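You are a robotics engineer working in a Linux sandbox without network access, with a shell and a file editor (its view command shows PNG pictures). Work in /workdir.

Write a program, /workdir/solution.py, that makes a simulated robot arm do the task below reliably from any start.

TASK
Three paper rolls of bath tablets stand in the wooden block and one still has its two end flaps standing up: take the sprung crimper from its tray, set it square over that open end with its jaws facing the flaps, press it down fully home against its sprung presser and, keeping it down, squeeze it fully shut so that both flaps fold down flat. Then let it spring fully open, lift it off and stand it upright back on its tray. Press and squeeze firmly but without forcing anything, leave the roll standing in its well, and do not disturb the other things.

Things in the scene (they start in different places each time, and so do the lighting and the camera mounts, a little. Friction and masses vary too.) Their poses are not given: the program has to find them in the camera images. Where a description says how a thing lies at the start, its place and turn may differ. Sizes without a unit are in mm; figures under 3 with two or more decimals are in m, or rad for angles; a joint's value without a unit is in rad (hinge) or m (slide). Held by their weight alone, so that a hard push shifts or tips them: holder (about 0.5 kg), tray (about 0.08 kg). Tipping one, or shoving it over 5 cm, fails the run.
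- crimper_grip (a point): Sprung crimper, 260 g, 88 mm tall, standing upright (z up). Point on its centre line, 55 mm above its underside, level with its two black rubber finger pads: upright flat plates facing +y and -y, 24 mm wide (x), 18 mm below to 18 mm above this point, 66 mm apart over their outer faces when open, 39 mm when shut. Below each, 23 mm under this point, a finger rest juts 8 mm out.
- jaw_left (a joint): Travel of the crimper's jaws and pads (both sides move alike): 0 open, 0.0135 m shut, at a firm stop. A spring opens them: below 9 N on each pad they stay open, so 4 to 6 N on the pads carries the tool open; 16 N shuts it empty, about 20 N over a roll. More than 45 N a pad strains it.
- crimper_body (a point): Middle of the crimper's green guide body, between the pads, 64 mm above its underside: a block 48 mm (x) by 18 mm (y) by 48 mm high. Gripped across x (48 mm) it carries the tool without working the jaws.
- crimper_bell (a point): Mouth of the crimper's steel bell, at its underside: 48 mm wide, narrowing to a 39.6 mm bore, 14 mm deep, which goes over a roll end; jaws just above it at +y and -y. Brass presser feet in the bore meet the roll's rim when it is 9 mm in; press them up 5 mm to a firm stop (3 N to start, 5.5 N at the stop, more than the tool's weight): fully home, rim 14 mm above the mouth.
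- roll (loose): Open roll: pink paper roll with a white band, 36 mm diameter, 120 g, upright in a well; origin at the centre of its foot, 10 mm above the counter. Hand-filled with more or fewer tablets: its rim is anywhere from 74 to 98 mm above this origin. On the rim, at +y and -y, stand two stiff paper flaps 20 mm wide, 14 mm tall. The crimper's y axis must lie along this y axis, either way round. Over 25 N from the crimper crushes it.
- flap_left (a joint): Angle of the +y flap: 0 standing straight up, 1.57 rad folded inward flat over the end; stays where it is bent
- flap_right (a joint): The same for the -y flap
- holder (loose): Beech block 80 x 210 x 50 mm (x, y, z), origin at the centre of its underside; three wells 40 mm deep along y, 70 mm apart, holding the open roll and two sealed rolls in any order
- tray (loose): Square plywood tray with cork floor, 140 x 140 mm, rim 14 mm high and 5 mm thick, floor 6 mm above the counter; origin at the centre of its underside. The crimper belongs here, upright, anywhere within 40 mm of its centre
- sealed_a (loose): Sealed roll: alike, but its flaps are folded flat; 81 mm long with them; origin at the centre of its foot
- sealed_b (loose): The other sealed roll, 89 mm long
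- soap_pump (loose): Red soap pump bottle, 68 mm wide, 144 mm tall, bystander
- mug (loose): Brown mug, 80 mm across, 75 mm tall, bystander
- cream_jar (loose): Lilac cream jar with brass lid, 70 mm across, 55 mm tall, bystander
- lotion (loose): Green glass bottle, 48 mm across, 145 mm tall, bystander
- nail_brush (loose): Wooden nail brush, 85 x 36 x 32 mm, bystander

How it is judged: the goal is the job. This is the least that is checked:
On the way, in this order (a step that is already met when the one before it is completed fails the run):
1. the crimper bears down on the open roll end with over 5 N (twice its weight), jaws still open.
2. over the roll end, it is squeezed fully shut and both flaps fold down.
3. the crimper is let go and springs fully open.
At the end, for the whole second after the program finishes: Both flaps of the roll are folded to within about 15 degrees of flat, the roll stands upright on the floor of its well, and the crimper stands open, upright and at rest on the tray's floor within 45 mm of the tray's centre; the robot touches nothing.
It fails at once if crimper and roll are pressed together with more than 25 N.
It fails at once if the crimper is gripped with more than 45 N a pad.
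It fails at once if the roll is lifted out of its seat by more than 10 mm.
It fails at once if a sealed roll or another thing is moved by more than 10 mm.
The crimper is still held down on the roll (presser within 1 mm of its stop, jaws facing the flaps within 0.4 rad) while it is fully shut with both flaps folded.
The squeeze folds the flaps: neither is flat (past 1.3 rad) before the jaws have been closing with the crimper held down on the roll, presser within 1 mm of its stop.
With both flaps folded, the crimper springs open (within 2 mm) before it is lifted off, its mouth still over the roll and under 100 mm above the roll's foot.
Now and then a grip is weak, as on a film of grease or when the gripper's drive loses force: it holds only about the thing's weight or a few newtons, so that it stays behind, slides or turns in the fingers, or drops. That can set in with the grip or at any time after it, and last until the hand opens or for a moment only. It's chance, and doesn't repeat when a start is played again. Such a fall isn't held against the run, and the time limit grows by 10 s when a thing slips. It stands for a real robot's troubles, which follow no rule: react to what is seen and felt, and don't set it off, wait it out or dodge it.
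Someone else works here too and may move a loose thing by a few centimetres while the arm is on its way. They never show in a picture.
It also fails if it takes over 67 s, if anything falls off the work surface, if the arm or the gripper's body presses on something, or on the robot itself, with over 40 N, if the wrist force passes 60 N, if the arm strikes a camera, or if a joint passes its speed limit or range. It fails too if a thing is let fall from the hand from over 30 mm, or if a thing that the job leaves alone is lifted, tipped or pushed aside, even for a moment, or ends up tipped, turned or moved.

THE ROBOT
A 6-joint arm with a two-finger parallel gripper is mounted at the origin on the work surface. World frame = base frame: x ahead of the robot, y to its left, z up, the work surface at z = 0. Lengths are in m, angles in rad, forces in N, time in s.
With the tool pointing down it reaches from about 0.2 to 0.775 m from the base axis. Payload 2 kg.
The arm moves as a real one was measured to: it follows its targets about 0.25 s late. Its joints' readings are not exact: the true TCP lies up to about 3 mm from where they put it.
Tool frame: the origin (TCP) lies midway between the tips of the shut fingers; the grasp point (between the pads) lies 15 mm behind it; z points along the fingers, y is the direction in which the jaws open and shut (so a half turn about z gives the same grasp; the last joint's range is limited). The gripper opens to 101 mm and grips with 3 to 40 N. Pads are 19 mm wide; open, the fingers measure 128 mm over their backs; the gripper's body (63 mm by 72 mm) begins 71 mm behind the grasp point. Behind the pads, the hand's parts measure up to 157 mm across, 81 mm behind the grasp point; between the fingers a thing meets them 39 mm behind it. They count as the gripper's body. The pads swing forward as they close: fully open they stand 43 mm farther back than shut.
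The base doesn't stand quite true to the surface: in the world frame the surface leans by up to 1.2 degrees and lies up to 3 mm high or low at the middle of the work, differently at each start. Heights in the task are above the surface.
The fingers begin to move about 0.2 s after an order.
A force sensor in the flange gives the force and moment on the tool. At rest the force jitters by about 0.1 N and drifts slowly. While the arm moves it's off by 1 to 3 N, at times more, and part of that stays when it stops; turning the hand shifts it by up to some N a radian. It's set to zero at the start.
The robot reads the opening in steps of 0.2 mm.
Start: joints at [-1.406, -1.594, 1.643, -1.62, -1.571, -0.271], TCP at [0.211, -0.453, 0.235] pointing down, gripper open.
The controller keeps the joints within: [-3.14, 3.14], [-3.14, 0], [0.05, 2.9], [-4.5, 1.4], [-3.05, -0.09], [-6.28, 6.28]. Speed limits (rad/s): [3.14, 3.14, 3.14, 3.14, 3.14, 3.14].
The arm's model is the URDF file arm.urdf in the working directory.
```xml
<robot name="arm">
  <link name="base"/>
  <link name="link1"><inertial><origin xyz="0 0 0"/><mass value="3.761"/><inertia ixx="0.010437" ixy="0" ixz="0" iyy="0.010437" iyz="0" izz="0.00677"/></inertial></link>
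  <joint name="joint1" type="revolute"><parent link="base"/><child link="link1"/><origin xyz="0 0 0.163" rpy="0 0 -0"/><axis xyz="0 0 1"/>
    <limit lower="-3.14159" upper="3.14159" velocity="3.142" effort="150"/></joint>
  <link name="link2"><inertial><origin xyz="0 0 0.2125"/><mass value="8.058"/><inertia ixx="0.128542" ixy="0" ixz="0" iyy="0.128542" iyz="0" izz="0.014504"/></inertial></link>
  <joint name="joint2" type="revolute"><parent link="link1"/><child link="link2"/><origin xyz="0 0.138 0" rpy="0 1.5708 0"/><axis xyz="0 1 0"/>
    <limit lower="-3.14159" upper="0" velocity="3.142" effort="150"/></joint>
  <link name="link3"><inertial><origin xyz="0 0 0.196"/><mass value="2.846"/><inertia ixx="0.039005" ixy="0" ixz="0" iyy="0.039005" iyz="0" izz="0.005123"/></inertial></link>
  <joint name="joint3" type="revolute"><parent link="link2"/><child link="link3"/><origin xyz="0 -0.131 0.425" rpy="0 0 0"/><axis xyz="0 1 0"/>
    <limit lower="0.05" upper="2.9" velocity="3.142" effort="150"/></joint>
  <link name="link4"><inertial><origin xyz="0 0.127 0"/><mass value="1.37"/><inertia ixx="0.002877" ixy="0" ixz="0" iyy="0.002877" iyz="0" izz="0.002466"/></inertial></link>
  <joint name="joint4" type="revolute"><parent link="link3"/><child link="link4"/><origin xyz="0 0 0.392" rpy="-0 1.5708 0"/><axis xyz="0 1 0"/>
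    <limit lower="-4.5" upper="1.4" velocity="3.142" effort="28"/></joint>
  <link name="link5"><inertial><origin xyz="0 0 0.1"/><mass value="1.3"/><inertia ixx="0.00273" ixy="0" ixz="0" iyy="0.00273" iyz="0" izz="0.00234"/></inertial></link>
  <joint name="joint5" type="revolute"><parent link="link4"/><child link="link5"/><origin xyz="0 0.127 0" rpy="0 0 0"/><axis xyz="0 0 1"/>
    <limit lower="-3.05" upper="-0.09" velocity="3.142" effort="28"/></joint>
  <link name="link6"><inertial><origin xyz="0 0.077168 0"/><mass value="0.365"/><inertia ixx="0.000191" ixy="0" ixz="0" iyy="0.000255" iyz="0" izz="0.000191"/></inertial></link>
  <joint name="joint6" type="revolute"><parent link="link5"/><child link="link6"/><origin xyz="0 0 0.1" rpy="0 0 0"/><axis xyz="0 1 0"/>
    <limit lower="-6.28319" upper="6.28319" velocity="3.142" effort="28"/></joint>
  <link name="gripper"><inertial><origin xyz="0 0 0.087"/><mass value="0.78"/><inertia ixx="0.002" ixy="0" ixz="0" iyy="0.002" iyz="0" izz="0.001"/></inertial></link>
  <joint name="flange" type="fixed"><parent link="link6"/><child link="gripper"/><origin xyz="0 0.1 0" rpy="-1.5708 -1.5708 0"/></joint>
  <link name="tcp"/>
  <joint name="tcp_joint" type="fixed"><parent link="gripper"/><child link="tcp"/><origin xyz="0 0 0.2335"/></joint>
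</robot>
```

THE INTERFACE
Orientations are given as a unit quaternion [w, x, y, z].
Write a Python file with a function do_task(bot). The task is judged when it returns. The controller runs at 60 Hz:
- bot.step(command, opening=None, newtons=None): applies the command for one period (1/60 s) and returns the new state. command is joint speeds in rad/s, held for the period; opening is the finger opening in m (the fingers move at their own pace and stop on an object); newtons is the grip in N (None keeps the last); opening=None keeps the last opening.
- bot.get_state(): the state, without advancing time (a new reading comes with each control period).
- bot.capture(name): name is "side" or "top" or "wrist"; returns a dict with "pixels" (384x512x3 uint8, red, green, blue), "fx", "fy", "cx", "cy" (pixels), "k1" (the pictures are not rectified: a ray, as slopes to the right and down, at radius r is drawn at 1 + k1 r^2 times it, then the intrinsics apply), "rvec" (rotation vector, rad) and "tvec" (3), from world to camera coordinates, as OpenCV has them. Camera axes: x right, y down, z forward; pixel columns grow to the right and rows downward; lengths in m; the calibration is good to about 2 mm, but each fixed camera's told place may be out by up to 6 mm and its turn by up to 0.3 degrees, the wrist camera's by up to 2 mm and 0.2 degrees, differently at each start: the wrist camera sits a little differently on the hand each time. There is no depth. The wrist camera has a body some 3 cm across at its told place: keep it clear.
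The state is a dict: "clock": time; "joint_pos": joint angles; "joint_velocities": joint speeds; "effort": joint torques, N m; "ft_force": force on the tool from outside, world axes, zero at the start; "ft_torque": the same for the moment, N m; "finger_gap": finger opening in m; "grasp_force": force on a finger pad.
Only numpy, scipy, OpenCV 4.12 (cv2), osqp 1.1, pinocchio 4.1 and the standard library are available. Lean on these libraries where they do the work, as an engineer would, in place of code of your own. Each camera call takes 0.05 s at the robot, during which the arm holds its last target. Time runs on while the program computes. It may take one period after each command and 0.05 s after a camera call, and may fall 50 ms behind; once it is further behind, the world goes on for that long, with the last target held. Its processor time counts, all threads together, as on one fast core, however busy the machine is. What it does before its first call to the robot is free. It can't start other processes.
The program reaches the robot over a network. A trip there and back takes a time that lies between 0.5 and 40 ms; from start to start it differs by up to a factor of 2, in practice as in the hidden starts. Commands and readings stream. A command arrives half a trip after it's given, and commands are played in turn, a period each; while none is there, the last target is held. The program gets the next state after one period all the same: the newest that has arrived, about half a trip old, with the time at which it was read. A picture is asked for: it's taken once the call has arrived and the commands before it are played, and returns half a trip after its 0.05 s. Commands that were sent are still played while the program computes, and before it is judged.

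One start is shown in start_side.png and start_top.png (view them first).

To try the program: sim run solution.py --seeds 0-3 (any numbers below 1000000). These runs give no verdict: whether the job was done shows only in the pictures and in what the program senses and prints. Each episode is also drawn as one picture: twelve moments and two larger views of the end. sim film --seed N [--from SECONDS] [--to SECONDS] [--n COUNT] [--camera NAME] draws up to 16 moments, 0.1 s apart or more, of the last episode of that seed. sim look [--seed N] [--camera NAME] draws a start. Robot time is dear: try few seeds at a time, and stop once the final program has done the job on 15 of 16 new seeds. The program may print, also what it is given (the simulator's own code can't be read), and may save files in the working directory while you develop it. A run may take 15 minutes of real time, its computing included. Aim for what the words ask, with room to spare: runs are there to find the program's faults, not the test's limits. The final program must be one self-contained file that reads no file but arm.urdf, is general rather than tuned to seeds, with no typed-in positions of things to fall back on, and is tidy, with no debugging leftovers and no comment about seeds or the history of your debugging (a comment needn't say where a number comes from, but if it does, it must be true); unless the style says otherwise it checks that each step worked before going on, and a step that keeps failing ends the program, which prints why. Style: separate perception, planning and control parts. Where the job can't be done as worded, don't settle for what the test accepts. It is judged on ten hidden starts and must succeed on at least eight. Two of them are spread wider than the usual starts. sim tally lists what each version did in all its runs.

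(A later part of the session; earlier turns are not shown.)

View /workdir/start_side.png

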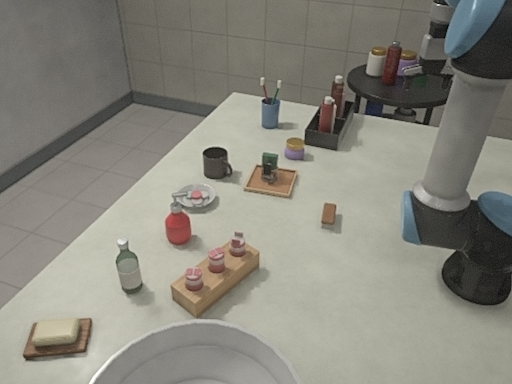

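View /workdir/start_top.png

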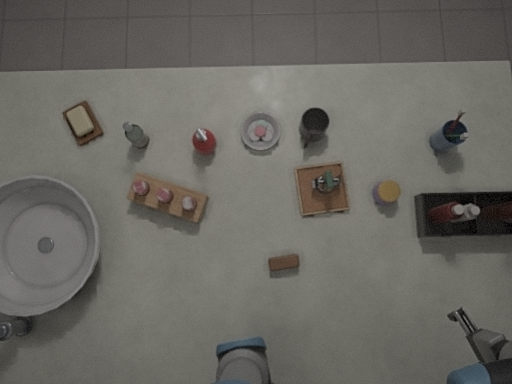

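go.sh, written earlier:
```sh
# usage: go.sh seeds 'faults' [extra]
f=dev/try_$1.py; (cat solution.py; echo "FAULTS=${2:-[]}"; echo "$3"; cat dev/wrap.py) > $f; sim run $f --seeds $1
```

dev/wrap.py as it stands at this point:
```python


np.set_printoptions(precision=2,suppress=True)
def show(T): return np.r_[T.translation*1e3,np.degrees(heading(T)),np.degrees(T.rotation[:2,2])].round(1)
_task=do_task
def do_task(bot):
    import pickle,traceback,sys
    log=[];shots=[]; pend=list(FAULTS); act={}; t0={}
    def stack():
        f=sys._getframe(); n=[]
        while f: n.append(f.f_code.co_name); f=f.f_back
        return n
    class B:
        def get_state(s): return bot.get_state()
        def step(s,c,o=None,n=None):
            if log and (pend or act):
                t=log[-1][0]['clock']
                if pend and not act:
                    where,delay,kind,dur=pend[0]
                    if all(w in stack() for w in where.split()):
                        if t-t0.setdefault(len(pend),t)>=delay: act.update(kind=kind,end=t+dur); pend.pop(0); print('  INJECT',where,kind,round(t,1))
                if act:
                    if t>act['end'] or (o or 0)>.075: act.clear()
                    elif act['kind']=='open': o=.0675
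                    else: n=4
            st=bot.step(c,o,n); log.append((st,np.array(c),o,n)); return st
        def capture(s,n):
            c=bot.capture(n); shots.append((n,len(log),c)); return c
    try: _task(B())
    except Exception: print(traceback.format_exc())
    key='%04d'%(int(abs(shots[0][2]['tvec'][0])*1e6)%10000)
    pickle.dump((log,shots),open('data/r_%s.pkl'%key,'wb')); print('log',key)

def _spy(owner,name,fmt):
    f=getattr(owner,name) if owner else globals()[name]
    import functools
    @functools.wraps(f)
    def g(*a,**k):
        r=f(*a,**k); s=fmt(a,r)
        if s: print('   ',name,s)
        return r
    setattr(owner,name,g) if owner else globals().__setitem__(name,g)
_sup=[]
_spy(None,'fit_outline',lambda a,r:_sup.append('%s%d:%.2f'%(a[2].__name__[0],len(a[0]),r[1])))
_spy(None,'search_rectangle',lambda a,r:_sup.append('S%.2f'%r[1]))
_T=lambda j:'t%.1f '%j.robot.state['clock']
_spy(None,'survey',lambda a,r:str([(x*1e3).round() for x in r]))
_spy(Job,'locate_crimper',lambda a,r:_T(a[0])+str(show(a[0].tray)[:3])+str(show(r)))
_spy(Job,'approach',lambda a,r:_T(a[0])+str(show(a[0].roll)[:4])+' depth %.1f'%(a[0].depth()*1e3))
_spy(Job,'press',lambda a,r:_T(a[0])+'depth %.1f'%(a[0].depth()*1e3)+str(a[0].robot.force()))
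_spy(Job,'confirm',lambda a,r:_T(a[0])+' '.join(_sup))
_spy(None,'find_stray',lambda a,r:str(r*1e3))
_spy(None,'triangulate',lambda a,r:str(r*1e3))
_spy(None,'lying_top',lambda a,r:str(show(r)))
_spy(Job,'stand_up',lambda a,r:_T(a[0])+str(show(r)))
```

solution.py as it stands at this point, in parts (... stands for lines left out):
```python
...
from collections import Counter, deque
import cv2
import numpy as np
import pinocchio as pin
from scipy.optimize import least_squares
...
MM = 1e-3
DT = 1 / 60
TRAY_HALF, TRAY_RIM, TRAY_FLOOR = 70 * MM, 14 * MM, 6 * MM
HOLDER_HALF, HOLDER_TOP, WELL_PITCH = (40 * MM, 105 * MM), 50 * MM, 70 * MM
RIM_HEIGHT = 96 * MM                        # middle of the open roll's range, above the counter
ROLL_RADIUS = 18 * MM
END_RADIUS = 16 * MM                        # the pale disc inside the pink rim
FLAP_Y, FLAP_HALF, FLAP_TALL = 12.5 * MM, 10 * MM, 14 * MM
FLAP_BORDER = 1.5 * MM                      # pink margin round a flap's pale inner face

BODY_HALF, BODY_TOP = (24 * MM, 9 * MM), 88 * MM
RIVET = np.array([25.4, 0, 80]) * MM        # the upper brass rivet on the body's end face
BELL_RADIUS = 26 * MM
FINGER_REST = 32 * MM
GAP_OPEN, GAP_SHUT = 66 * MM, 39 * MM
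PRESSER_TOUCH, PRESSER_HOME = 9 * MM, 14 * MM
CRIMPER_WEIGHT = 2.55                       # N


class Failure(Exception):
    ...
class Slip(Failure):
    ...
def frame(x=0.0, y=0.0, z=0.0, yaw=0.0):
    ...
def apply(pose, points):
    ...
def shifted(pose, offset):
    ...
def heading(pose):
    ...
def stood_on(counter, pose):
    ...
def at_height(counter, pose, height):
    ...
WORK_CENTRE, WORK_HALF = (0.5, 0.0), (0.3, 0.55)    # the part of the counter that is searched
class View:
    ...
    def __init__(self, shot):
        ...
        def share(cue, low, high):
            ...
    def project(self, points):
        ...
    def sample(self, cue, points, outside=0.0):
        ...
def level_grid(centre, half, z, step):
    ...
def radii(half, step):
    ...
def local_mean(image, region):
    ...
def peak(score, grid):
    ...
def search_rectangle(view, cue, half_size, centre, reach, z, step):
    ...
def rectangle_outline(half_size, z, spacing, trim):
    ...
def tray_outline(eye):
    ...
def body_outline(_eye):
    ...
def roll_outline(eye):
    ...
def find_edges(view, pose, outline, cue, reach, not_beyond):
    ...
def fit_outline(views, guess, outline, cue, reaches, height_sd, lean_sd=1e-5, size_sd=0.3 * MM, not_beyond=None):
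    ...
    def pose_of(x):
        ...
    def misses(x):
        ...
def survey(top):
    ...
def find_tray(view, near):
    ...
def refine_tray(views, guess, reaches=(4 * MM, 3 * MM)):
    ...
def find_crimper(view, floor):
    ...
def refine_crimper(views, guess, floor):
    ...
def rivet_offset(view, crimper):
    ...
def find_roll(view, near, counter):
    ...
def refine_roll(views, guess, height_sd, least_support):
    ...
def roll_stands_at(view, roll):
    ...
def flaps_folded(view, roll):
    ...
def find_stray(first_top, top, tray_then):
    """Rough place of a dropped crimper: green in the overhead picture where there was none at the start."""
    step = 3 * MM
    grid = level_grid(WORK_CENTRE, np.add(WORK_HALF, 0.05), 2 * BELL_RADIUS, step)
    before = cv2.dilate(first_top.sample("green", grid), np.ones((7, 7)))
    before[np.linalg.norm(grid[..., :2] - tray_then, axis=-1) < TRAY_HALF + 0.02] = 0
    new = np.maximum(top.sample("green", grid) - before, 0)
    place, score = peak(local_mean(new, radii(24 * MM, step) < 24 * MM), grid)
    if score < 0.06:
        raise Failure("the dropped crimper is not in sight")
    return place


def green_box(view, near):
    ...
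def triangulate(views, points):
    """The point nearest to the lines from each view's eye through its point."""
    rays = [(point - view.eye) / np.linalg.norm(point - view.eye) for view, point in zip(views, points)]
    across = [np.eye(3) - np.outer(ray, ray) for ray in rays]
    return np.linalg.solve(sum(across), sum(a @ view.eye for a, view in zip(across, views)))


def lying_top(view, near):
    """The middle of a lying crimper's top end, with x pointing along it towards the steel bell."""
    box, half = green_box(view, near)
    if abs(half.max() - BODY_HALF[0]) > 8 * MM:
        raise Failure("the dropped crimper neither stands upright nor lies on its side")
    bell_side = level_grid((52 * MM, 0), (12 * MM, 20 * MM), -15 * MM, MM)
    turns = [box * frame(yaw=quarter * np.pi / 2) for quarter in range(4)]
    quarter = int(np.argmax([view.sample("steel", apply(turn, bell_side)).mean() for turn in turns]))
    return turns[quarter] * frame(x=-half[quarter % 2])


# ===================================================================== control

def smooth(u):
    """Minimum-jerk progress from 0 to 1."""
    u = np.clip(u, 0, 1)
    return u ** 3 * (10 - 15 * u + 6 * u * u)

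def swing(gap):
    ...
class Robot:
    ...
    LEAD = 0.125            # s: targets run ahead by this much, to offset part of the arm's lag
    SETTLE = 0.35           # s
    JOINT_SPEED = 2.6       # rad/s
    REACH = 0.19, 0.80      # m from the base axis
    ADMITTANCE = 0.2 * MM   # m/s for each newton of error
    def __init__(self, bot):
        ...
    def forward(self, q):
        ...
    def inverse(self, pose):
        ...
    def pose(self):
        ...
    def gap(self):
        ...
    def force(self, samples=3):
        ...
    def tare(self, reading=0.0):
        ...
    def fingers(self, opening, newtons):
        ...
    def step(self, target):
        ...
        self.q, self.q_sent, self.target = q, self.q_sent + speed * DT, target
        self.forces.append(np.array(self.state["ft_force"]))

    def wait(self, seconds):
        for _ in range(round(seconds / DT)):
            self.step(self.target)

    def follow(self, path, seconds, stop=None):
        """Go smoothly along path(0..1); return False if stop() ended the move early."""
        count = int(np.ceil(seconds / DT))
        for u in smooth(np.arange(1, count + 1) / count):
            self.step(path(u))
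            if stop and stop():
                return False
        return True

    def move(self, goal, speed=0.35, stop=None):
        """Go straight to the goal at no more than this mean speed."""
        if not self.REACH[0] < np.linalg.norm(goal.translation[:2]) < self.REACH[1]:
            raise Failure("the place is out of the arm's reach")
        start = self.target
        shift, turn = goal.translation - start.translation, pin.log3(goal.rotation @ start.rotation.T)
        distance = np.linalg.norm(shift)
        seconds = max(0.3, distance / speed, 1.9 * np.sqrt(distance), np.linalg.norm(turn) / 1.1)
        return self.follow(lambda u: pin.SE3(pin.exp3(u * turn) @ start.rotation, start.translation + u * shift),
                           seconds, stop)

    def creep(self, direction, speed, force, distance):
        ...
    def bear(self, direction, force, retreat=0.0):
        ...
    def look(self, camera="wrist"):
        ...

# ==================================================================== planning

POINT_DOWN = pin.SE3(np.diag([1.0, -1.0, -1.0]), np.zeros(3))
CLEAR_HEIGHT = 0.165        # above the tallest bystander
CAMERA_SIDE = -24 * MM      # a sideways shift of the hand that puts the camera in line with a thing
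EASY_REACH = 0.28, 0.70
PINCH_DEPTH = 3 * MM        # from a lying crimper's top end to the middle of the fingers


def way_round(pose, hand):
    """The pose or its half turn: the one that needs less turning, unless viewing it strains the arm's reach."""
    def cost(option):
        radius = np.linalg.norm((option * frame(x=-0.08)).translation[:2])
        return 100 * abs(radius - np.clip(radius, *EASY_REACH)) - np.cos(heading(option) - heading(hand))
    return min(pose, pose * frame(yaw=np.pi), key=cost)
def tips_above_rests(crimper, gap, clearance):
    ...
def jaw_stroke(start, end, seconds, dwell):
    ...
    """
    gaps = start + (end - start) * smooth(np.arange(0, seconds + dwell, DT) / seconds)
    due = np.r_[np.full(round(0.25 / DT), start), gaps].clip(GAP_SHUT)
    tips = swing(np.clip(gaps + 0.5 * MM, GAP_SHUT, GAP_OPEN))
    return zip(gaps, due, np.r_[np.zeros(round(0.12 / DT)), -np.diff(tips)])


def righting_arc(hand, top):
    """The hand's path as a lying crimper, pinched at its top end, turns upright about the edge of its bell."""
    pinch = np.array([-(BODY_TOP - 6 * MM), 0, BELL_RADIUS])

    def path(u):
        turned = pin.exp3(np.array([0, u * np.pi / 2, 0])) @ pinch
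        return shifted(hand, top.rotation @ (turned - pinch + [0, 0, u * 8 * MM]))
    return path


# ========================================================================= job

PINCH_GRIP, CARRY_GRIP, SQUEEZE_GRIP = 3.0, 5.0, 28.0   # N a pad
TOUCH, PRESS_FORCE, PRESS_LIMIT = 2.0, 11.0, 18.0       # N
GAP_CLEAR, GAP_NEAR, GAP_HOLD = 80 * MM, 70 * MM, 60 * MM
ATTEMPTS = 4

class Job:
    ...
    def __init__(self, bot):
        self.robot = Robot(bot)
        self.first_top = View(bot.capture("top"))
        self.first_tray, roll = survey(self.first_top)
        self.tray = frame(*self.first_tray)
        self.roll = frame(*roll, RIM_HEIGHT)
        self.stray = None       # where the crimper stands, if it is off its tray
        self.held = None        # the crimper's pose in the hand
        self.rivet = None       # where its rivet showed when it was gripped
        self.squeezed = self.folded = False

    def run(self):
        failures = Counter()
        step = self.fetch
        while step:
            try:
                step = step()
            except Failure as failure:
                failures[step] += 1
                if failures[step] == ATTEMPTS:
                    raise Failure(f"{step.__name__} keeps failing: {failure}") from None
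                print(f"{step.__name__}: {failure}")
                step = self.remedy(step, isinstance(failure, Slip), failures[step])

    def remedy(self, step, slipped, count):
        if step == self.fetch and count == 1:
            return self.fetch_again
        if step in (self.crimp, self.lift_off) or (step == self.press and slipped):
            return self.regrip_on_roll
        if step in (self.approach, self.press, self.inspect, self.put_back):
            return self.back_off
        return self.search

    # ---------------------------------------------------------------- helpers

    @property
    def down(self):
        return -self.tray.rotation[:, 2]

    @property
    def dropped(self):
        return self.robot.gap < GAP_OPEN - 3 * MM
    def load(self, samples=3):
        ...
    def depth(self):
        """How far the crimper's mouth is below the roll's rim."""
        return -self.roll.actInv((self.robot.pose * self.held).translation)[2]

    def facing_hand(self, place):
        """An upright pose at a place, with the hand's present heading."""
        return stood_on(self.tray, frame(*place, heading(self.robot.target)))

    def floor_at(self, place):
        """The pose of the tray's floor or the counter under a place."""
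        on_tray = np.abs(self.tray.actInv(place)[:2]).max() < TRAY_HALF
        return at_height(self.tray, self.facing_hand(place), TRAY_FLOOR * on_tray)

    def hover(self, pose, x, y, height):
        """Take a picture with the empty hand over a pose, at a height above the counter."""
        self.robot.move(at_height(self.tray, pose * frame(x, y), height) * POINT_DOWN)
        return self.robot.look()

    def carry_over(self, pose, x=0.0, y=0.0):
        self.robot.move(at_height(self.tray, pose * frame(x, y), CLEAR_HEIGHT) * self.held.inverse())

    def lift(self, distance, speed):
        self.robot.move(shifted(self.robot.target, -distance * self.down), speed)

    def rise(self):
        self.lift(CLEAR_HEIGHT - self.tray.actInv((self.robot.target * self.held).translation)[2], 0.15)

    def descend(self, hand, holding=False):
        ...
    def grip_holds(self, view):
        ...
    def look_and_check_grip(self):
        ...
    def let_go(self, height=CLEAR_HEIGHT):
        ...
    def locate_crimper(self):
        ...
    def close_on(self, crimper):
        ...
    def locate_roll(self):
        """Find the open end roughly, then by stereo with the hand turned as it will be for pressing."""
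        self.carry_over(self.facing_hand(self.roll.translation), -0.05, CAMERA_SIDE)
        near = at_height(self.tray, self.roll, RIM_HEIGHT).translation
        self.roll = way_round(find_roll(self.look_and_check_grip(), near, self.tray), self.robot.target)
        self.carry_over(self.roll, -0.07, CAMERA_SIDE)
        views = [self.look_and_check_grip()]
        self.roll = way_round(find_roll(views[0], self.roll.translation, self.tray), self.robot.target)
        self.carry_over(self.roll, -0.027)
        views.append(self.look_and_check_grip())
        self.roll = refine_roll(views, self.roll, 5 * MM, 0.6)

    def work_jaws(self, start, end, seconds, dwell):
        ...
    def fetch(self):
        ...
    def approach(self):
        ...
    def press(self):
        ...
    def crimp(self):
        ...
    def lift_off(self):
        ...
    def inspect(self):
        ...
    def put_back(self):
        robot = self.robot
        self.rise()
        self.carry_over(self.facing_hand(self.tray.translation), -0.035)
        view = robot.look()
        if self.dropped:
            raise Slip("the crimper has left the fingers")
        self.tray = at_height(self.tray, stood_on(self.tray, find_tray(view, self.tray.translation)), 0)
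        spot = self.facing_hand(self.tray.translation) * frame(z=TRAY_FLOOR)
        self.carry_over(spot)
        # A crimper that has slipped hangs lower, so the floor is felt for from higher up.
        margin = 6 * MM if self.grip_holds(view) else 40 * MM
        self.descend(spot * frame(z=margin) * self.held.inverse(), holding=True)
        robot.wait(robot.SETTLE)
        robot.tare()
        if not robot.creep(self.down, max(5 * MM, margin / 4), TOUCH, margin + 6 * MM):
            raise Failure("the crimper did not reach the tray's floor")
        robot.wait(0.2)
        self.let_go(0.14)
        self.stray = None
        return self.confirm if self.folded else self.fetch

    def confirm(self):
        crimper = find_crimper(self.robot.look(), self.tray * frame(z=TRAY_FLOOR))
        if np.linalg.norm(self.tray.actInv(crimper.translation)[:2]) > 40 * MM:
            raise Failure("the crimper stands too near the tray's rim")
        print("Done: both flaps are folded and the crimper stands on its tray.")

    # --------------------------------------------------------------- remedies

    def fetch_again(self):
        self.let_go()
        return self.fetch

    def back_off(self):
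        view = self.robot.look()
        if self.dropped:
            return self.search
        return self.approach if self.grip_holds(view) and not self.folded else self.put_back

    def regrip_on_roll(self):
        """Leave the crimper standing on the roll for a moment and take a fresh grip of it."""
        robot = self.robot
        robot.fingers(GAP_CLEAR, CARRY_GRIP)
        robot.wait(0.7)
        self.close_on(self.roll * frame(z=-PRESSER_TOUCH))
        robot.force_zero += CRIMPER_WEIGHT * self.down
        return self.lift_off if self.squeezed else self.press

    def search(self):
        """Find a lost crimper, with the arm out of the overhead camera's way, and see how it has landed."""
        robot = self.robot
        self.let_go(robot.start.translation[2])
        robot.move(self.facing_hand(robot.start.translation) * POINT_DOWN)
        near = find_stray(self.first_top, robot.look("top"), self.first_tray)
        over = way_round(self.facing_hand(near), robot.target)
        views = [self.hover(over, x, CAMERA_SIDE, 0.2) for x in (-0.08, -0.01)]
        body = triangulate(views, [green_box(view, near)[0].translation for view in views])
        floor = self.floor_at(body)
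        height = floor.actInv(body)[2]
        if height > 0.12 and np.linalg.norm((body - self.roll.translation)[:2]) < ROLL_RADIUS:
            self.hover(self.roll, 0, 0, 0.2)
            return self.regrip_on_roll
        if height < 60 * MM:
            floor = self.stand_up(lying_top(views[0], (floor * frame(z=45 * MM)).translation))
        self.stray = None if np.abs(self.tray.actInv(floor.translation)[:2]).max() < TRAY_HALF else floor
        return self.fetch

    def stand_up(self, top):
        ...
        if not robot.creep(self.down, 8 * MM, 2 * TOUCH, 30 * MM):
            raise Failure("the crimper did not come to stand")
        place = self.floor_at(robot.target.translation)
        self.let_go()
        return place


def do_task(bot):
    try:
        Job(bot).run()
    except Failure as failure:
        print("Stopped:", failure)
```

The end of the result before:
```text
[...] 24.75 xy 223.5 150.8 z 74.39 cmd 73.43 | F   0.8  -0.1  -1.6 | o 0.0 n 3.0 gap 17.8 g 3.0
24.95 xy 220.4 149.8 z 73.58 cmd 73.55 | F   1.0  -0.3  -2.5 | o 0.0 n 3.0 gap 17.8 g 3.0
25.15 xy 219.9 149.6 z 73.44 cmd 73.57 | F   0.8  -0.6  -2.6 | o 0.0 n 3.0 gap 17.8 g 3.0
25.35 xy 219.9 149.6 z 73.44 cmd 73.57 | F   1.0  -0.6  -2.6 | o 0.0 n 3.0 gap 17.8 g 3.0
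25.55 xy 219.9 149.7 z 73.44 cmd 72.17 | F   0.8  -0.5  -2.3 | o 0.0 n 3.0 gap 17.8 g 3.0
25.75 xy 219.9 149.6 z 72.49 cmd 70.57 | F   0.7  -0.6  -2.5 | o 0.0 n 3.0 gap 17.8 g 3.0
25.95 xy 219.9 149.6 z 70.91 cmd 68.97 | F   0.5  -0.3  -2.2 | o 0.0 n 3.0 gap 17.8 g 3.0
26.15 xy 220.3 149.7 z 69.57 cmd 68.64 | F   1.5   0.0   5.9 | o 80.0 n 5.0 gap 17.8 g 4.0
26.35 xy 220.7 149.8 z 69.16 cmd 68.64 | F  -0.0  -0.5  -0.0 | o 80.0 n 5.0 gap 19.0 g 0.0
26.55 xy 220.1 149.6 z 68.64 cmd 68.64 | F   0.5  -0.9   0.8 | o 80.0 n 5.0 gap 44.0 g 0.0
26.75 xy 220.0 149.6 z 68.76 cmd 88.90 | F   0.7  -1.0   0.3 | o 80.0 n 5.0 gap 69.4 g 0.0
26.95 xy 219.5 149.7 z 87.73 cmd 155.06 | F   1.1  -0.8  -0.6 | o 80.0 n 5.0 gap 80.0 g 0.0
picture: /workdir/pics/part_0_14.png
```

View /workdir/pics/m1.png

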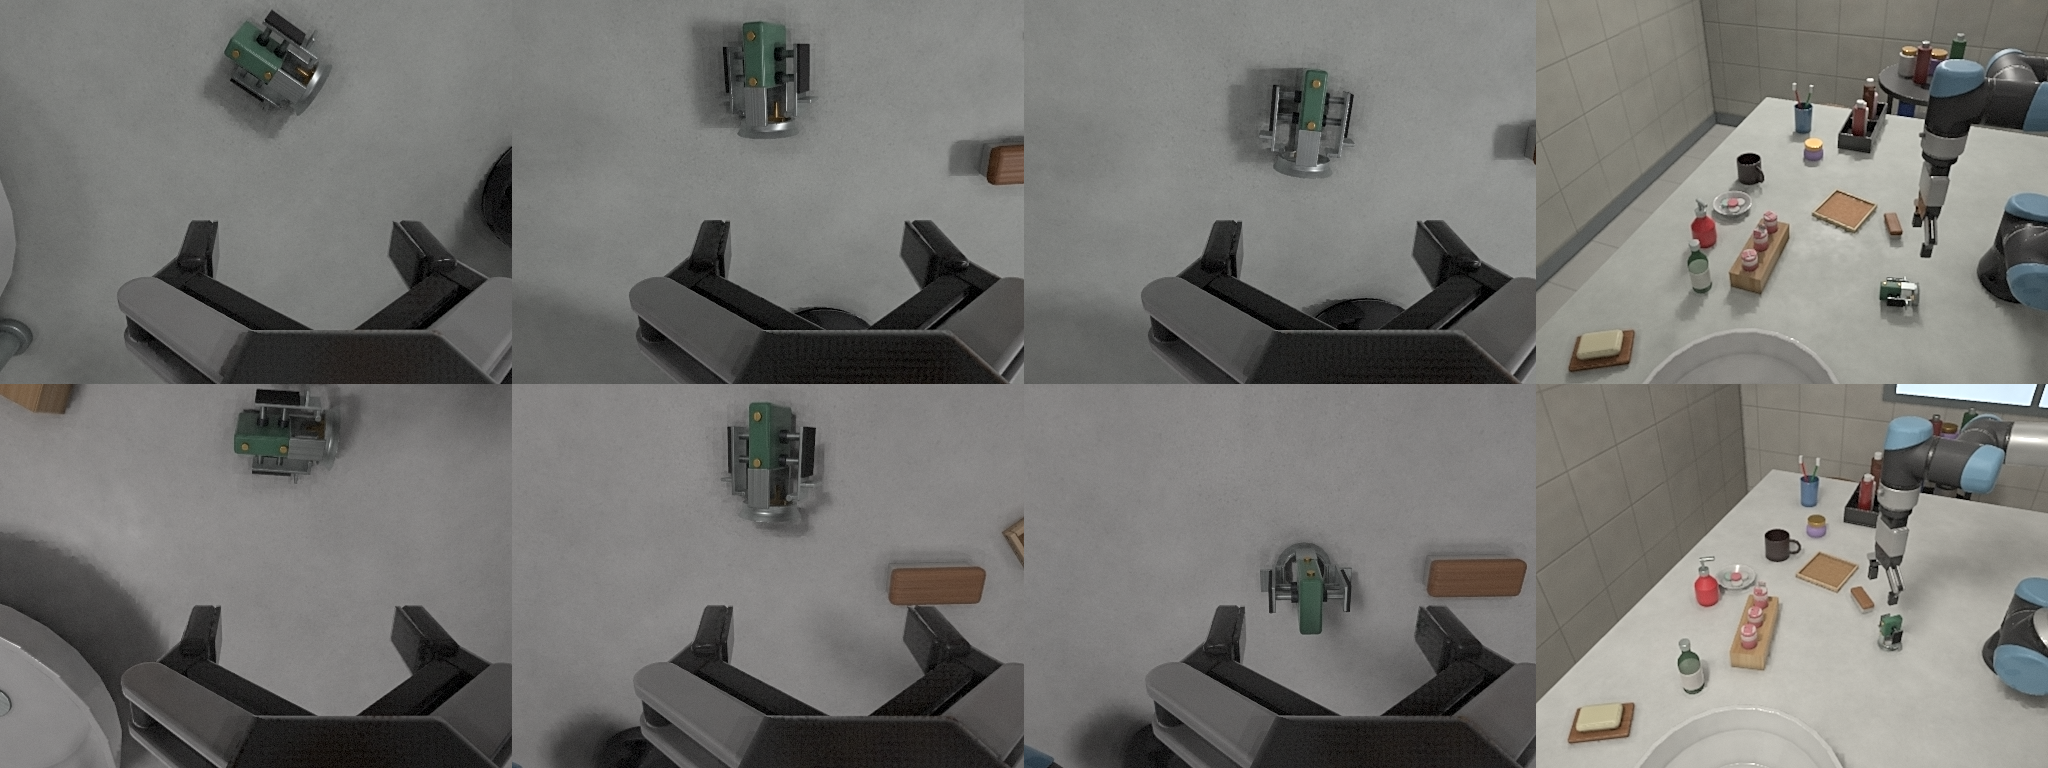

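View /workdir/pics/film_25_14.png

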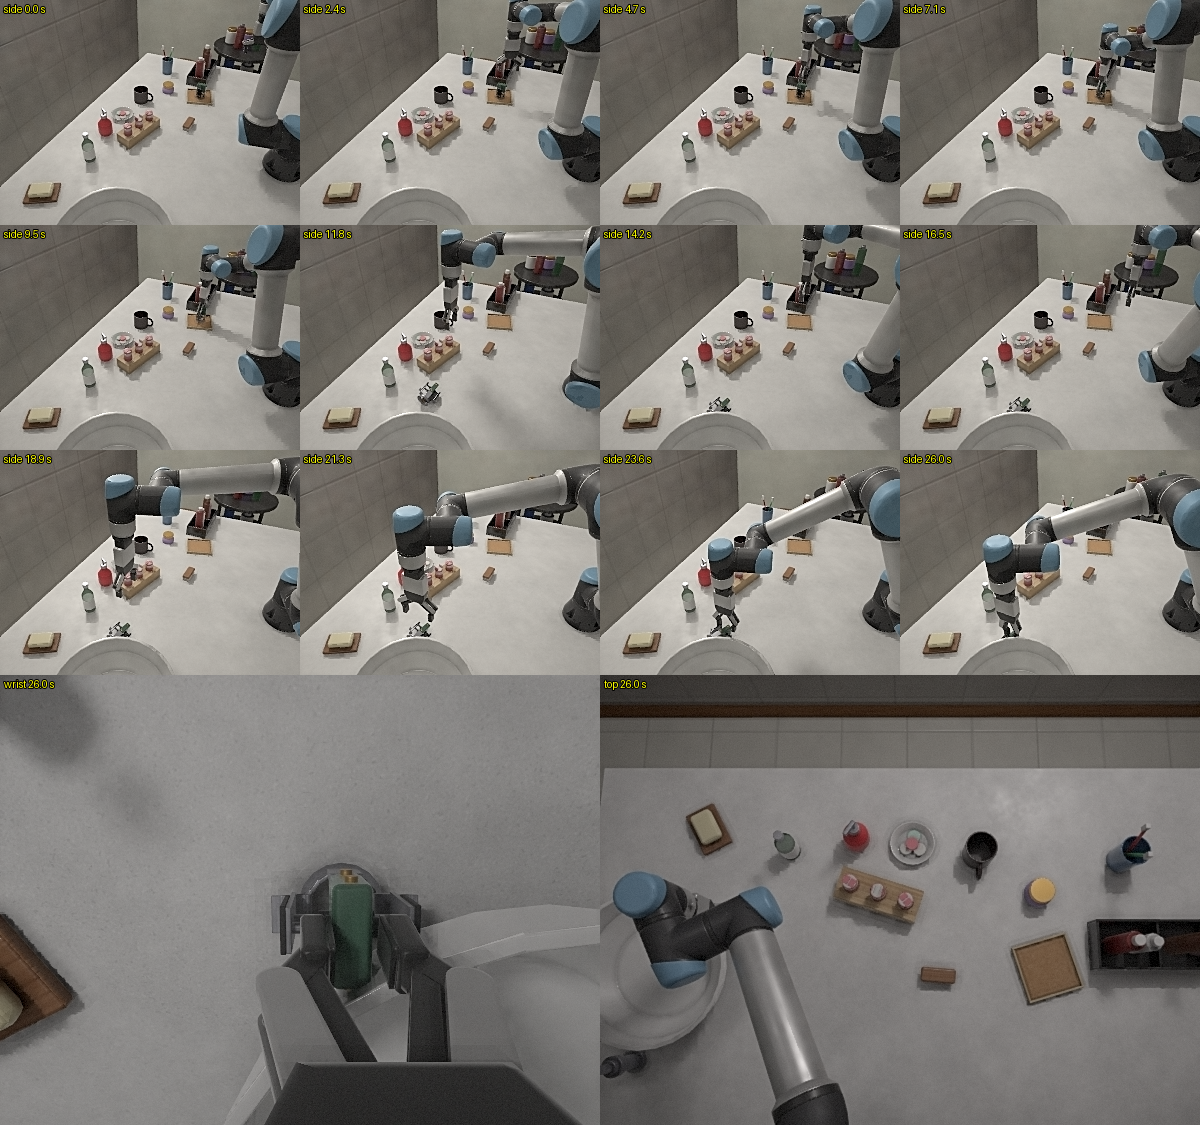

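```bash
cd /workdir; python - <<'E'
s=open('solution.py').read()
a=s.index("def righting_arc"); b=s.index("# ========================================================================= job")
s=s[:a]+'''def righted(hand, top):
    """The hand tilted so as to finish the swivel of a crimper that was pinched by its top end while lying."""
    return pin.SE3(pin.exp3(RIGHTING_TILT * top.rotation[:, 1]) @ hand.rotation, hand.translation)


'''+s[b:]
s=s.replace("to the middle of the fingers\n","to the middle of the fingers\nRIGHTING_TILT = 0.4         # rad: about how far friction in the pinch keeps it from hanging straight\n")
a=s.index("        if height < 60 * MM:"); b=s.index("def do_task")
s=s[:a]+'''        self.stray = None
        if height < 60 * MM:
            self.stand_up(lying_top(views[0], (floor * frame(z=45 * MM)).translation))
            return self.confirm if self.folded else self.fetch
        if not self.over_tray(body):
            self.stray = floor
        return self.fetch

    def stand_up(self, top):
        """Pinch a lying crimper so lightly by its top end that it swivels upright, and stand it on the tray."""
        robot = self.robot
        middle = stood_on(self.tray, top) * frame(x=BODY_HALF[0])
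        view = self.hover(way_round(middle, robot.target), -0.07, CAMERA_SIDE, CLEAR_HEIGHT)
        top = stood_on(self.tray, lying_top(view, middle.translation))
        pinch = at_height(self.floor_at(middle.translation), top * frame(x=PINCH_DEPTH), 12 * MM)
        pinch = max(pinch, pinch * frame(yaw=np.pi), key=lambda p: np.cos(heading(p) - heading(robot.target)))
        robot.move(pinch * frame(z=0.13) * POINT_DOWN)
        self.descend(pinch * frame(z=30 * MM) * POINT_DOWN)
        if robot.creep(self.down, 15 * MM, 2 * TOUCH, 30 * MM):
            raise Failure("there is no room for the fingers beside the lying crimper")
        robot.fingers(0.0, PINCH_GRIP)
        robot.wait(0.9)
        self.lift(CLEAR_HEIGHT + 0.06, 0.12)
        if not 12 * MM < robot.gap < 58 * MM:
            raise Failure("the fingers did not lift the lying crimper by its body")
        over_tray = pin.SE3(robot.target.rotation, (self.tray * frame(z=CLEAR_HEIGHT + 0.07)).translation)
        robot.move(righted(over_tray, top), 0.25)
        self.descend(shifted(robot.target, (CLEAR_HEIGHT - 0.022) * self.down))
        robot.wait(robot.SETTLE)
        robot.tare()
        if not robot.creep(self.down, 10 * MM, 1.5 * TOUCH, 35 * MM):
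            raise Failure("the crimper did not come to stand on the tray")
        self.let_go(0.14)


'''+s[b:]
s=s.replace('''    def floor_at(self, place):
        """The pose of the tray's floor or the counter under a place."""
        on_tray = np.abs(self.tray.actInv(place)[:2]).max() < TRAY_HALF
        return at_height(self.tray, self.facing_hand(place), TRAY_FLOOR * on_tray)''','''    def over_tray(self, place):
        return np.abs(self.tray.actInv(place)[:2]).max() < TRAY_HALF

    def floor_at(self, place):
        """The pose of the tray's floor or the counter under a place."""
        return at_height(self.tray, self.facing_hand(place), TRAY_FLOOR * self.over_tray(place))''')
s=s.replace("        over_tray = pin.SE3(","        above = pin.SE3(").replace("righted(over_tray, top)","righted(above, top)")
s=s.replace('''        crimper = find_crimper(self.robot.look(), self.tray * frame(z=TRAY_FLOOR))
''','''        view = self.hover(self.facing_hand(self.tray.translation), -0.02, 0, 0.15)
        self.tray = find_tray(view, self.tray.translation)
        crimper = find_crimper(view, self.tray * frame(z=TRAY_FLOOR))
''')
s=s.replace("if step == self.fetch and count == 1:","if step in (self.fetch, self.confirm) and count == 1:")
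# follow() has only one user now
a=s.index("    def follow("); b=s.index("    def move(")
s=s[:a]+s[b:]
s=s.replace('''"""Go straight to the goal at no more than this mean speed."""''','''"""Go straight to the goal at no more than this mean speed; return False if stop() ends the move."""''')
s=s.replace('''        return self.follow(lambda u: pin.SE3(pin.exp3(u * turn) @ start.rotation, start.translation + u * shift),
                           seconds, stop)
''','''        count = int(np.ceil(seconds / DT))
        for u in smooth(np.arange(1, count + 1) / count):
            self.step(pin.SE3(pin.exp3(u * turn) @ start.rotation, start.translation + u * shift))
            if stop and stop():
                return False
        return True
''')
s=s.replace("BELL_RADIUS = 26 * MM\n","").replace("2 * BELL_RADIUS, step","2 * BODY_HALF[0], step")
open('solution.py','w').write(s)
w=open('dev/wrap.py').read().replace("_T(a[0])+str(show(r)))\n","_T(a[0]))\n") 
open('dev/wrap.py','w').write(w)
E
tail -3 dev/wrap.py
bash dev/go.sh 12 "[('locate_roll',0.8,'open',.35)]" & bash dev/go.sh 14 "[('put_back',0.9,'open',.35)]" & bash dev/go.sh 15 "[('locate_roll',1.9,'open',.35)]"; wait
```

```text
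_spy(None,'triangulate',lambda a,r:str(r*1e3))
_spy(None,'lying_top',lambda a,r:str(show(r)))
_spy(Job,'stand_up',lambda a,r:_T(a[0]))
seed 15: ran (44.54 s, 1.44 s of it while the program computed)
  peaks (forces smoothed over 0.04 s; joint_speed as a share of its limit): {'wrist_N': 5.66, 'joint_speed': 0.68}
  printed:
        survey [array([ 512., -246.]), array([512., 320.])]
        locate_crimper t5.2 [ 513.3 -248.1   -6.2][ 506.6 -243.3   -0.3 -150.    -0.3   -0.8]
      INJECT locate_roll open 12.5
    approach: the crimper has slipped in the fingers
        find_stray [677. 483.  48.]
    search: the place is out of the arm's reach
        find_stray [677. 483.  48.]
    search: the place is out of the arm's reach
        find_stray [677. 483.  48.]
    search: the place is out of the arm's reach
        find_stray [677. 483.  48.]
    Stopped: search keeps failing: the place is out of the arm's reach
    log 0042
seed 15 drawn, picture: /workdir/pics/film_26_15.png
1 run
seed 14: stopped at 67.00 s: out of time (67.0 s, 1.12 s of it while the program computed)
  peaks (forces smoothed over 0.04 s; joint_speed as a share of its limit): {'wrist_N': 19.73, 'joint_speed': 0.7}
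  printed:
        survey [array([ 446., -354.]), array([620.,  60.])]
        locate_crimper t4.4 [ 446.  -360.6    1. ][ 440.6 -356.7    6.8   -2.4   -0.5    0.3]
        approach t17.2 [620.   56.6  92.5 -18.2] depth 11.1
        press t19.2 depth 16.6[-1.6  -0.54  8.49]
      INJECT put_back open 30.1
    put_back: the crimper has left the fingers
        find_stray [ 338. -228.   48.]
        triangulate [ 329.86 -238.11   37.8 ]
        lying_top [ 315.6 -221.1   44.5  -50.2    0.     0. ]
        lying_top [ 320.7 -245.8   44.7   39.8    0.     0. ]
    search: there is no room for the fingers beside the lying crimper
        find_stray [ 338. -228.   48.]
        triangulate [ 330.78 -238.15   33.52]
        lying_top [ 316.7 -220.3   44.5  -51.3    0.     0. ]
        lying_top [ 321.1 -246.5   44.7   40.2    0.     0. ]
    search: there is no room for the fingers beside the lying crimper
        find_stray [ 338. -231.   48.]
        triangulate [ 331.   -238.46   33.4 ]
        lying_top [ 317.5 -220.2   44.5  -53.1    0.     0. ]
        lying_top [ 320.9 -246.    44.7   36.9    0.     0. ]
    search: there is no room for the fingers beside the lying crimper
        find_stray [ 338. -231.   48.]
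seed 14 drawn, picture: /workdir/pics/film_27_14.png
1 run
seed 12: ran (69.47 s, 1.34 s of it while the program computed)
  peaks (forces smoothed over 0.04 s; joint_speed as a share of its limit): {'wrist_N': 12.18, 'joint_speed': 0.81}
  printed:
        survey [array([ 440., -114.]), array([584., 150.])]
        locate_crimper t4.2 [ 442.  -122.     0.6][ 436.6 -128.8    6.4  -37.    -0.7    0.2]
      INJECT locate_roll open 10.5
    approach: the crimper has slipped in the fingers
        find_stray [335. 327.  48.]
        triangulate [332.42 329.11  32.9 ]
        lying_top [350.4 313.7  43.  140.5   0.    0. ]
        lying_top [350.1 313.5  42.7 141.3   0.    0. ]
        stand_up t32.3 
        locate_crimper t34.9 [ 442.2 -122.1    1.5][ 456.  -132.5    7.7  -38.8   -0.9    0.4]
        approach t47.9 [589.3 145.  100.5  -6.6] depth 9.8
        press t50.0 depth 15.3[-1.43 -0.26  8.27]
    Done: both flaps are folded and the crimper stands on its tray.
        confirm t68.0 S0.76 S0.65 S0.69 t1:0.95 S0.86 b1:0.99 t2:0.88 b2:0.89 S0.74 t1:1.00 S0.88 b1:0.84 t2:0.96 b2:0.78 r1:0.80 r1:0.80 r2:0.80 S0.84 t1:0.88 S0.75 t1:1.00 S0.85 b1:0.76
    log 8112
seed 12 drawn, picture: /workdir/pics/film_28_12.png
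1 run
```

```bash
cd /workdir; sim film --seed 14 --from 36 --to 44 --n 8 --camera wrist
```

View /workdir/pics/film_26_15.png

```text
picture: /workdir/pics/part_1_14.png
```

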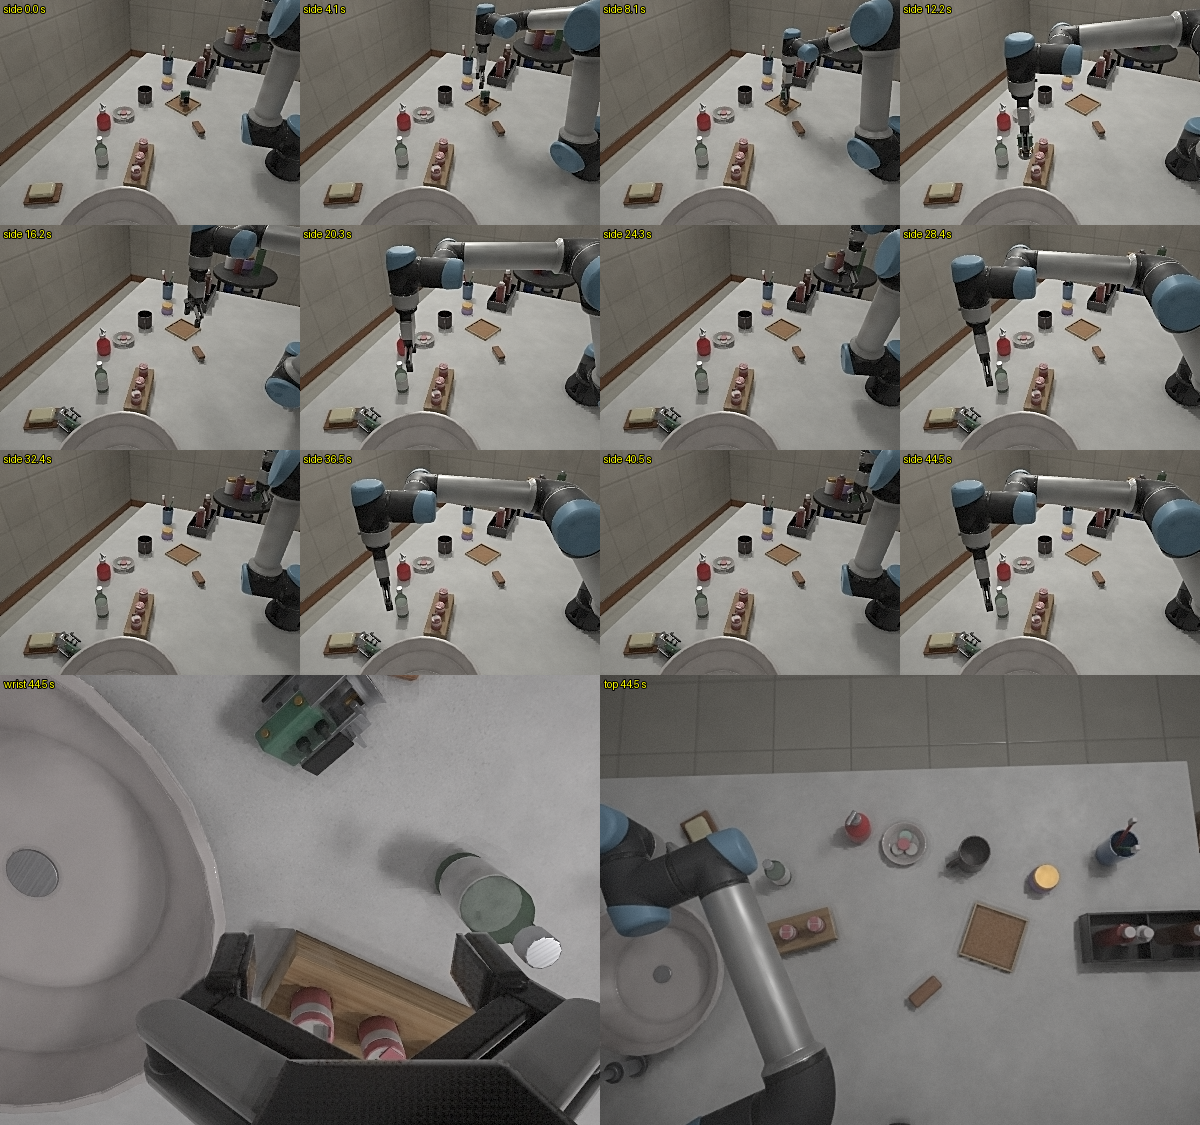

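View /workdir/pics/part_1_14.png

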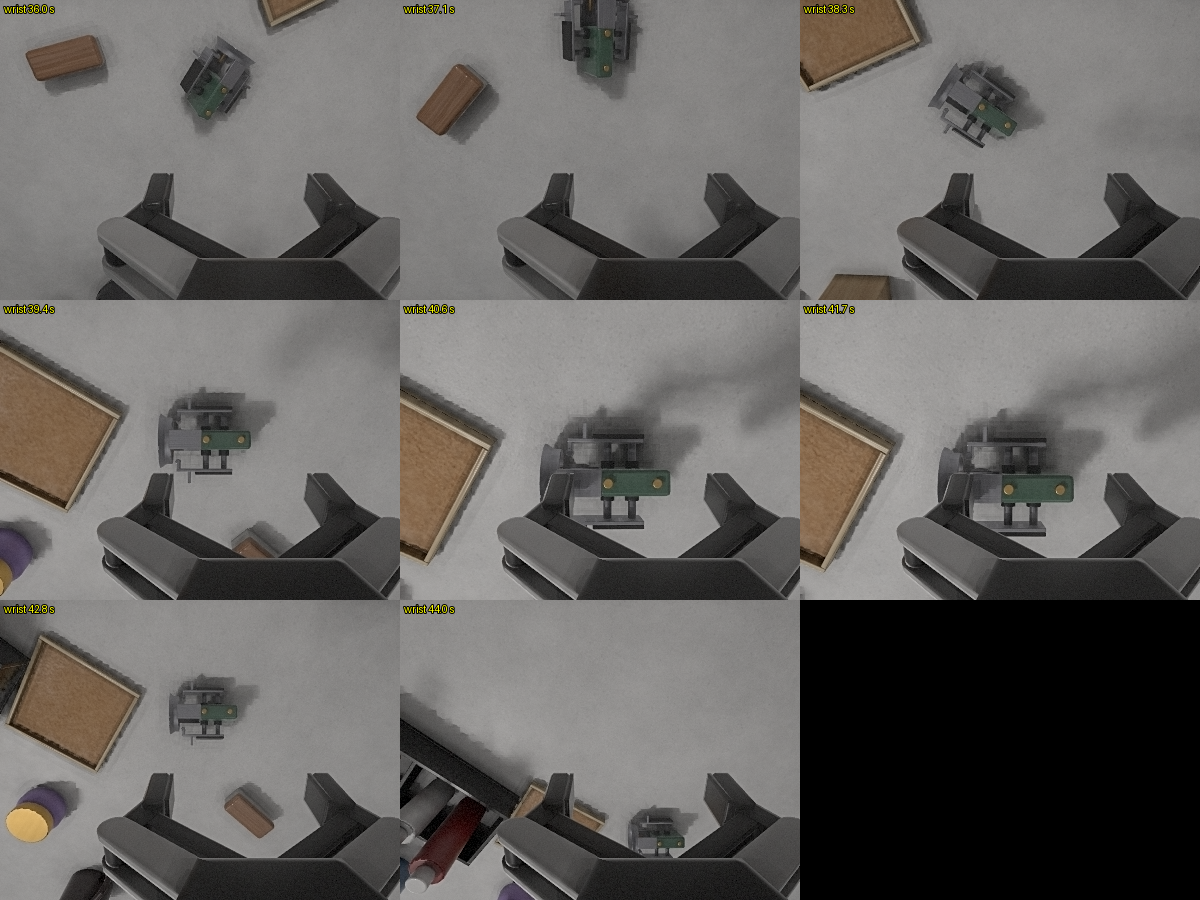

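```bash
cd /workdir; python - <<'E'
s=open('solution.py').read()
a=s.index("def lying_top"); b=s.index("# ===================================================================== control")
s=s[:a]+'''def lying_body(views, near):
    """The middle of a lying crimper's body, with x pointing along it towards the steel bell."""
    box, half = green_box(views[0], near)
    if abs(half.max() - BODY_HALF[0]) > 8 * MM:
        raise Failure("the dropped crimper neither stands upright nor lies on its side")
    bell_side = level_grid((52 * MM, 0), (12 * MM, 20 * MM), -15 * MM, MM)
    return max((box * frame(yaw=quarter * np.pi / 2) for quarter in range(4)),
               key=lambda pose: sum(view.sample("steel", apply(pose, bell_side)).mean() for view in views))


def lying_top(view, body):
    """The middle of that body's top end, from a picture taken straight above it."""
    box, half = green_box(view, body.translation)
    quarter = round((heading(body) - heading(box)) / (np.pi / 2))
    return box * frame(yaw=quarter * np.pi / 2) * frame(x=-half[quarter % 2])


'''+s[b:]
s=s.replace("for x in (-0.08, -0.01)]","for x in (-0.055, 0.015)]")
s=s.replace("self.stand_up(lying_top(views[0], (floor * frame(z=45 * MM)).translation))","self.stand_up(stood_on(self.tray, lying_body(views, (floor * frame(z=45 * MM)).translation)))")
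s=s.replace("def stand_up(self, top):","def stand_up(self, body):").replace('''        middle = stood_on(self.tray, top) * frame(x=BODY_HALF[0])
''','').replace("way_round(middle, robot.target)","way_round(body, robot.target)").replace("lying_top(view, middle.translation)","lying_top(view, body)").replace("self.floor_at(middle.translation)","self.floor_at(body.translation)")
s=s.replace('''    def carry_over(self, pose, x=0.0, y=0.0):
        self.robot.move(at_height(self.tray, pose * frame(x, y), CLEAR_HEIGHT) * self.held.inverse())''','''    def carry_over(self, pose, x=0.0, y=0.0, height=CLEAR_HEIGHT):
        self.robot.move(at_height(self.tray, pose * frame(x, y), height) * self.held.inverse())''')
s=s.replace('''        self.carry_over(self.facing_hand(self.roll.translation), -0.05, CAMERA_SIDE)
''','''        # Each new attempt starts from higher up, which widens the view.
        height = CLEAR_HEIGHT + 0.05 * (1 + self.failures[self.approach])
        self.carry_over(self.facing_hand(self.roll.translation), -0.055, CAMERA_SIDE, height)
''')
s=s.replace('''        self.squeezed = self.folded = False

    def run(self):
        failures = Counter()
''','''        self.squeezed = self.folded = False
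        self.failures = Counter()

    def run(self):
''').replace(" failures[step] += 1"," self.failures[step] += 1").replace("if failures[step] ==","if self.failures[step] ==").replace("isinstance(failure, Slip), failures[step])","isinstance(failure, Slip))").replace("def remedy(self, step, slipped, count):","def remedy(self, step, slipped):").replace("and count == 1:","and self.failures[step] == 1:")
s=s.replace('''        self.lift(CLEAR_HEIGHT - self.tray.actInv((self.robot.target * self.held).translation)[2], 0.15)''','''        shortfall = CLEAR_HEIGHT - self.tray.actInv((self.robot.target * self.held).translation)[2]
        if shortfall > MM:
            self.lift(shortfall, 0.15)''')
open('solution.py','w').write(s)
E
python - <<'E'
import sys,pickle,glob,cv2,numpy as np; sys.path.insert(0,'/workdir'); import solution as S
c=pickle.load(open('/workdir/data/p1_3831.pkl','rb'))['top']
am=np.argmax
def spy(x): print(np.round(x,2),end=' '); return am(x)
np.argmax=spy
for f in sorted(glob.glob('/workdir/data/top_*.png')): S.survey(S.View(dict(c,pixels=cv2.imread(f)[...,::-1])))
E
X='
_sv=survey
def survey(top):
    t,r=_sv(top); return t+[DX,DY],r+[DX,DY]
_pb=Job.put_back
def put_back(self):
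    self.tray=shifted(self.tray,self.robot.target.rotation[:,0]*.045*np.sign(DX)); return _pb(self)
Job.put_back=put_back'
Y='
_cf=Job.confirm
def confirm(self):
    _cf(self); r=self.robot
    o=way_round(self.roll,r.target); r.move(o*frame(z=.12)*POINT_DOWN)
    r.move(o*frame(z=.0)*pin.SE3(pin.exp3(np.array([0,.75,0])),np.zeros(3))*frame(x=-.01,y=-.024,z=.04)*POINT_DOWN,.1); r.wait(.3); r.look()
Job.confirm=confirm'
bash dev/go.sh 16 "[]" "DX,DY=.032,.032$X$Y" & bash dev/go.sh 17 "[]" "DX,DY=-.04,-.02$X" & bash dev/go.sh 14 "[('put_back',0.7,'open',.35)]"; wait
```

```text
[0.92 0.   0.03] [0.31 0.01 0.  ] [0.67 0.04 0.02] [0.83 0.   0.02] [0.   0.68 0.03] [0.88 0.01 0.01] [0.   0.81 0.02] [0.01 0.88 0.02] [0.88 0.   0.  ] [0.8 0.  0. ] [0.   0.85 0.01] [0.   0.79 0.02] [0.  0.8 0. ] [0.02 0.02 0.73] seed 17: ran (41.41 s, 1.52 s of it while the program computed)
  peaks (forces smoothed over 0.04 s; joint_speed as a share of its limit): {'wrist_N': 12.71, 'joint_speed': 0.6}
  printed:
        survey [array([ 544., -332.]), array([526., -68.])]
        locate_crimper t4.4 [ 596.4 -316.7   -2.9][ 590.3 -323.6    2.8  -20.1   -0.3   -0.8]
        approach t17.2 [577.  -53.9  92.9 -28. ] depth 9.7
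        press t19.2 depth 15.1[-0.96  0.95  7.99]
    Done: both flaps are folded and the crimper stands on its tray.
        confirm t39.4 S0.69 S0.57 S0.69 t1:0.95 S0.84 b1:0.99 t2:0.86 b2:0.80 r1:0.84 r1:0.92 r2:0.95 S0.65 t1:0.64 S0.71 t1:1.00 S0.85 b1:0.87
    log 9384
seed 17 drawn, picture: /workdir/pics/film_29_17.png
1 run
seed 16: ran (44.79 s, 1.46 s of it while the program computed)
  peaks (forces smoothed over 0.04 s; joint_speed as a share of its limit): {'wrist_N': 12.39, 'joint_speed': 0.66}
  printed:
        survey [array([ 574., -154.]), array([502., 134.])]
        locate_crimper t5.3 [ 546.6 -177.     4.6][ 556.9 -174.3   10.3 -134.7    0.4    0.2]
        approach t18.4 [ 478.   107.6   87.9 -137.4] depth 10.5
        press t20.4 depth 16.0[-0.93  0.49  8.42]
    Done: both flaps are folded and the crimper stands on its tray.
        confirm t43.4 S0.73 S0.66 S0.66 t1:0.95 S0.84 b1:0.99 t2:0.89 b2:0.88 r1:1.00 r1:0.97 r2:0.95 S0.73 t1:0.79 S0.68 t1:0.98 S0.87 b1:0.89
    log 8090
seed 16 drawn, picture: /workdir/pics/film_30_16.png
1 run
seed 14: ran (51.67 s, 1.12 s of it while the program computed)
  peaks (forces smoothed over 0.04 s; joint_speed as a share of its limit): {'wrist_N': 11.6, 'joint_speed': 0.67}
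  printed:
        survey [array([ 446., -354.]), array([620.,  60.])]
        locate_crimper t4.4 [ 446.1 -360.6    1. ][ 440.7 -356.3    6.9   -2.2   -0.5   -0. ]
        approach t17.4 [620.1  56.8  92.3 -17.9] depth 10.7
        press t19.5 depth 16.3[-1.59 -0.67  8.19]
      INJECT put_back open 30.2
    put_back: the crimper has left the fingers
        find_stray [ 353. -555.   48.]
        triangulate [ 350.21 -562.74   29.33]
        lying_top [ 359.3 -540.1   45.1 -111.     0.     0. ]
        stand_up t49.4 
    Done: both flaps are folded and the crimper stands on its tray.
        confirm t50.1 S0.76 S0.63 S0.70 t1:1.00 S0.86 b1:0.97 t2:0.88 b2:0.81 r1:0.97 r1:0.92 r2:0.91 S0.68 t1:0.94 S0.76 b1:0.76
    log 2811
seed 14 drawn, picture: /workdir/pics/film_31_14.png
1 run
```

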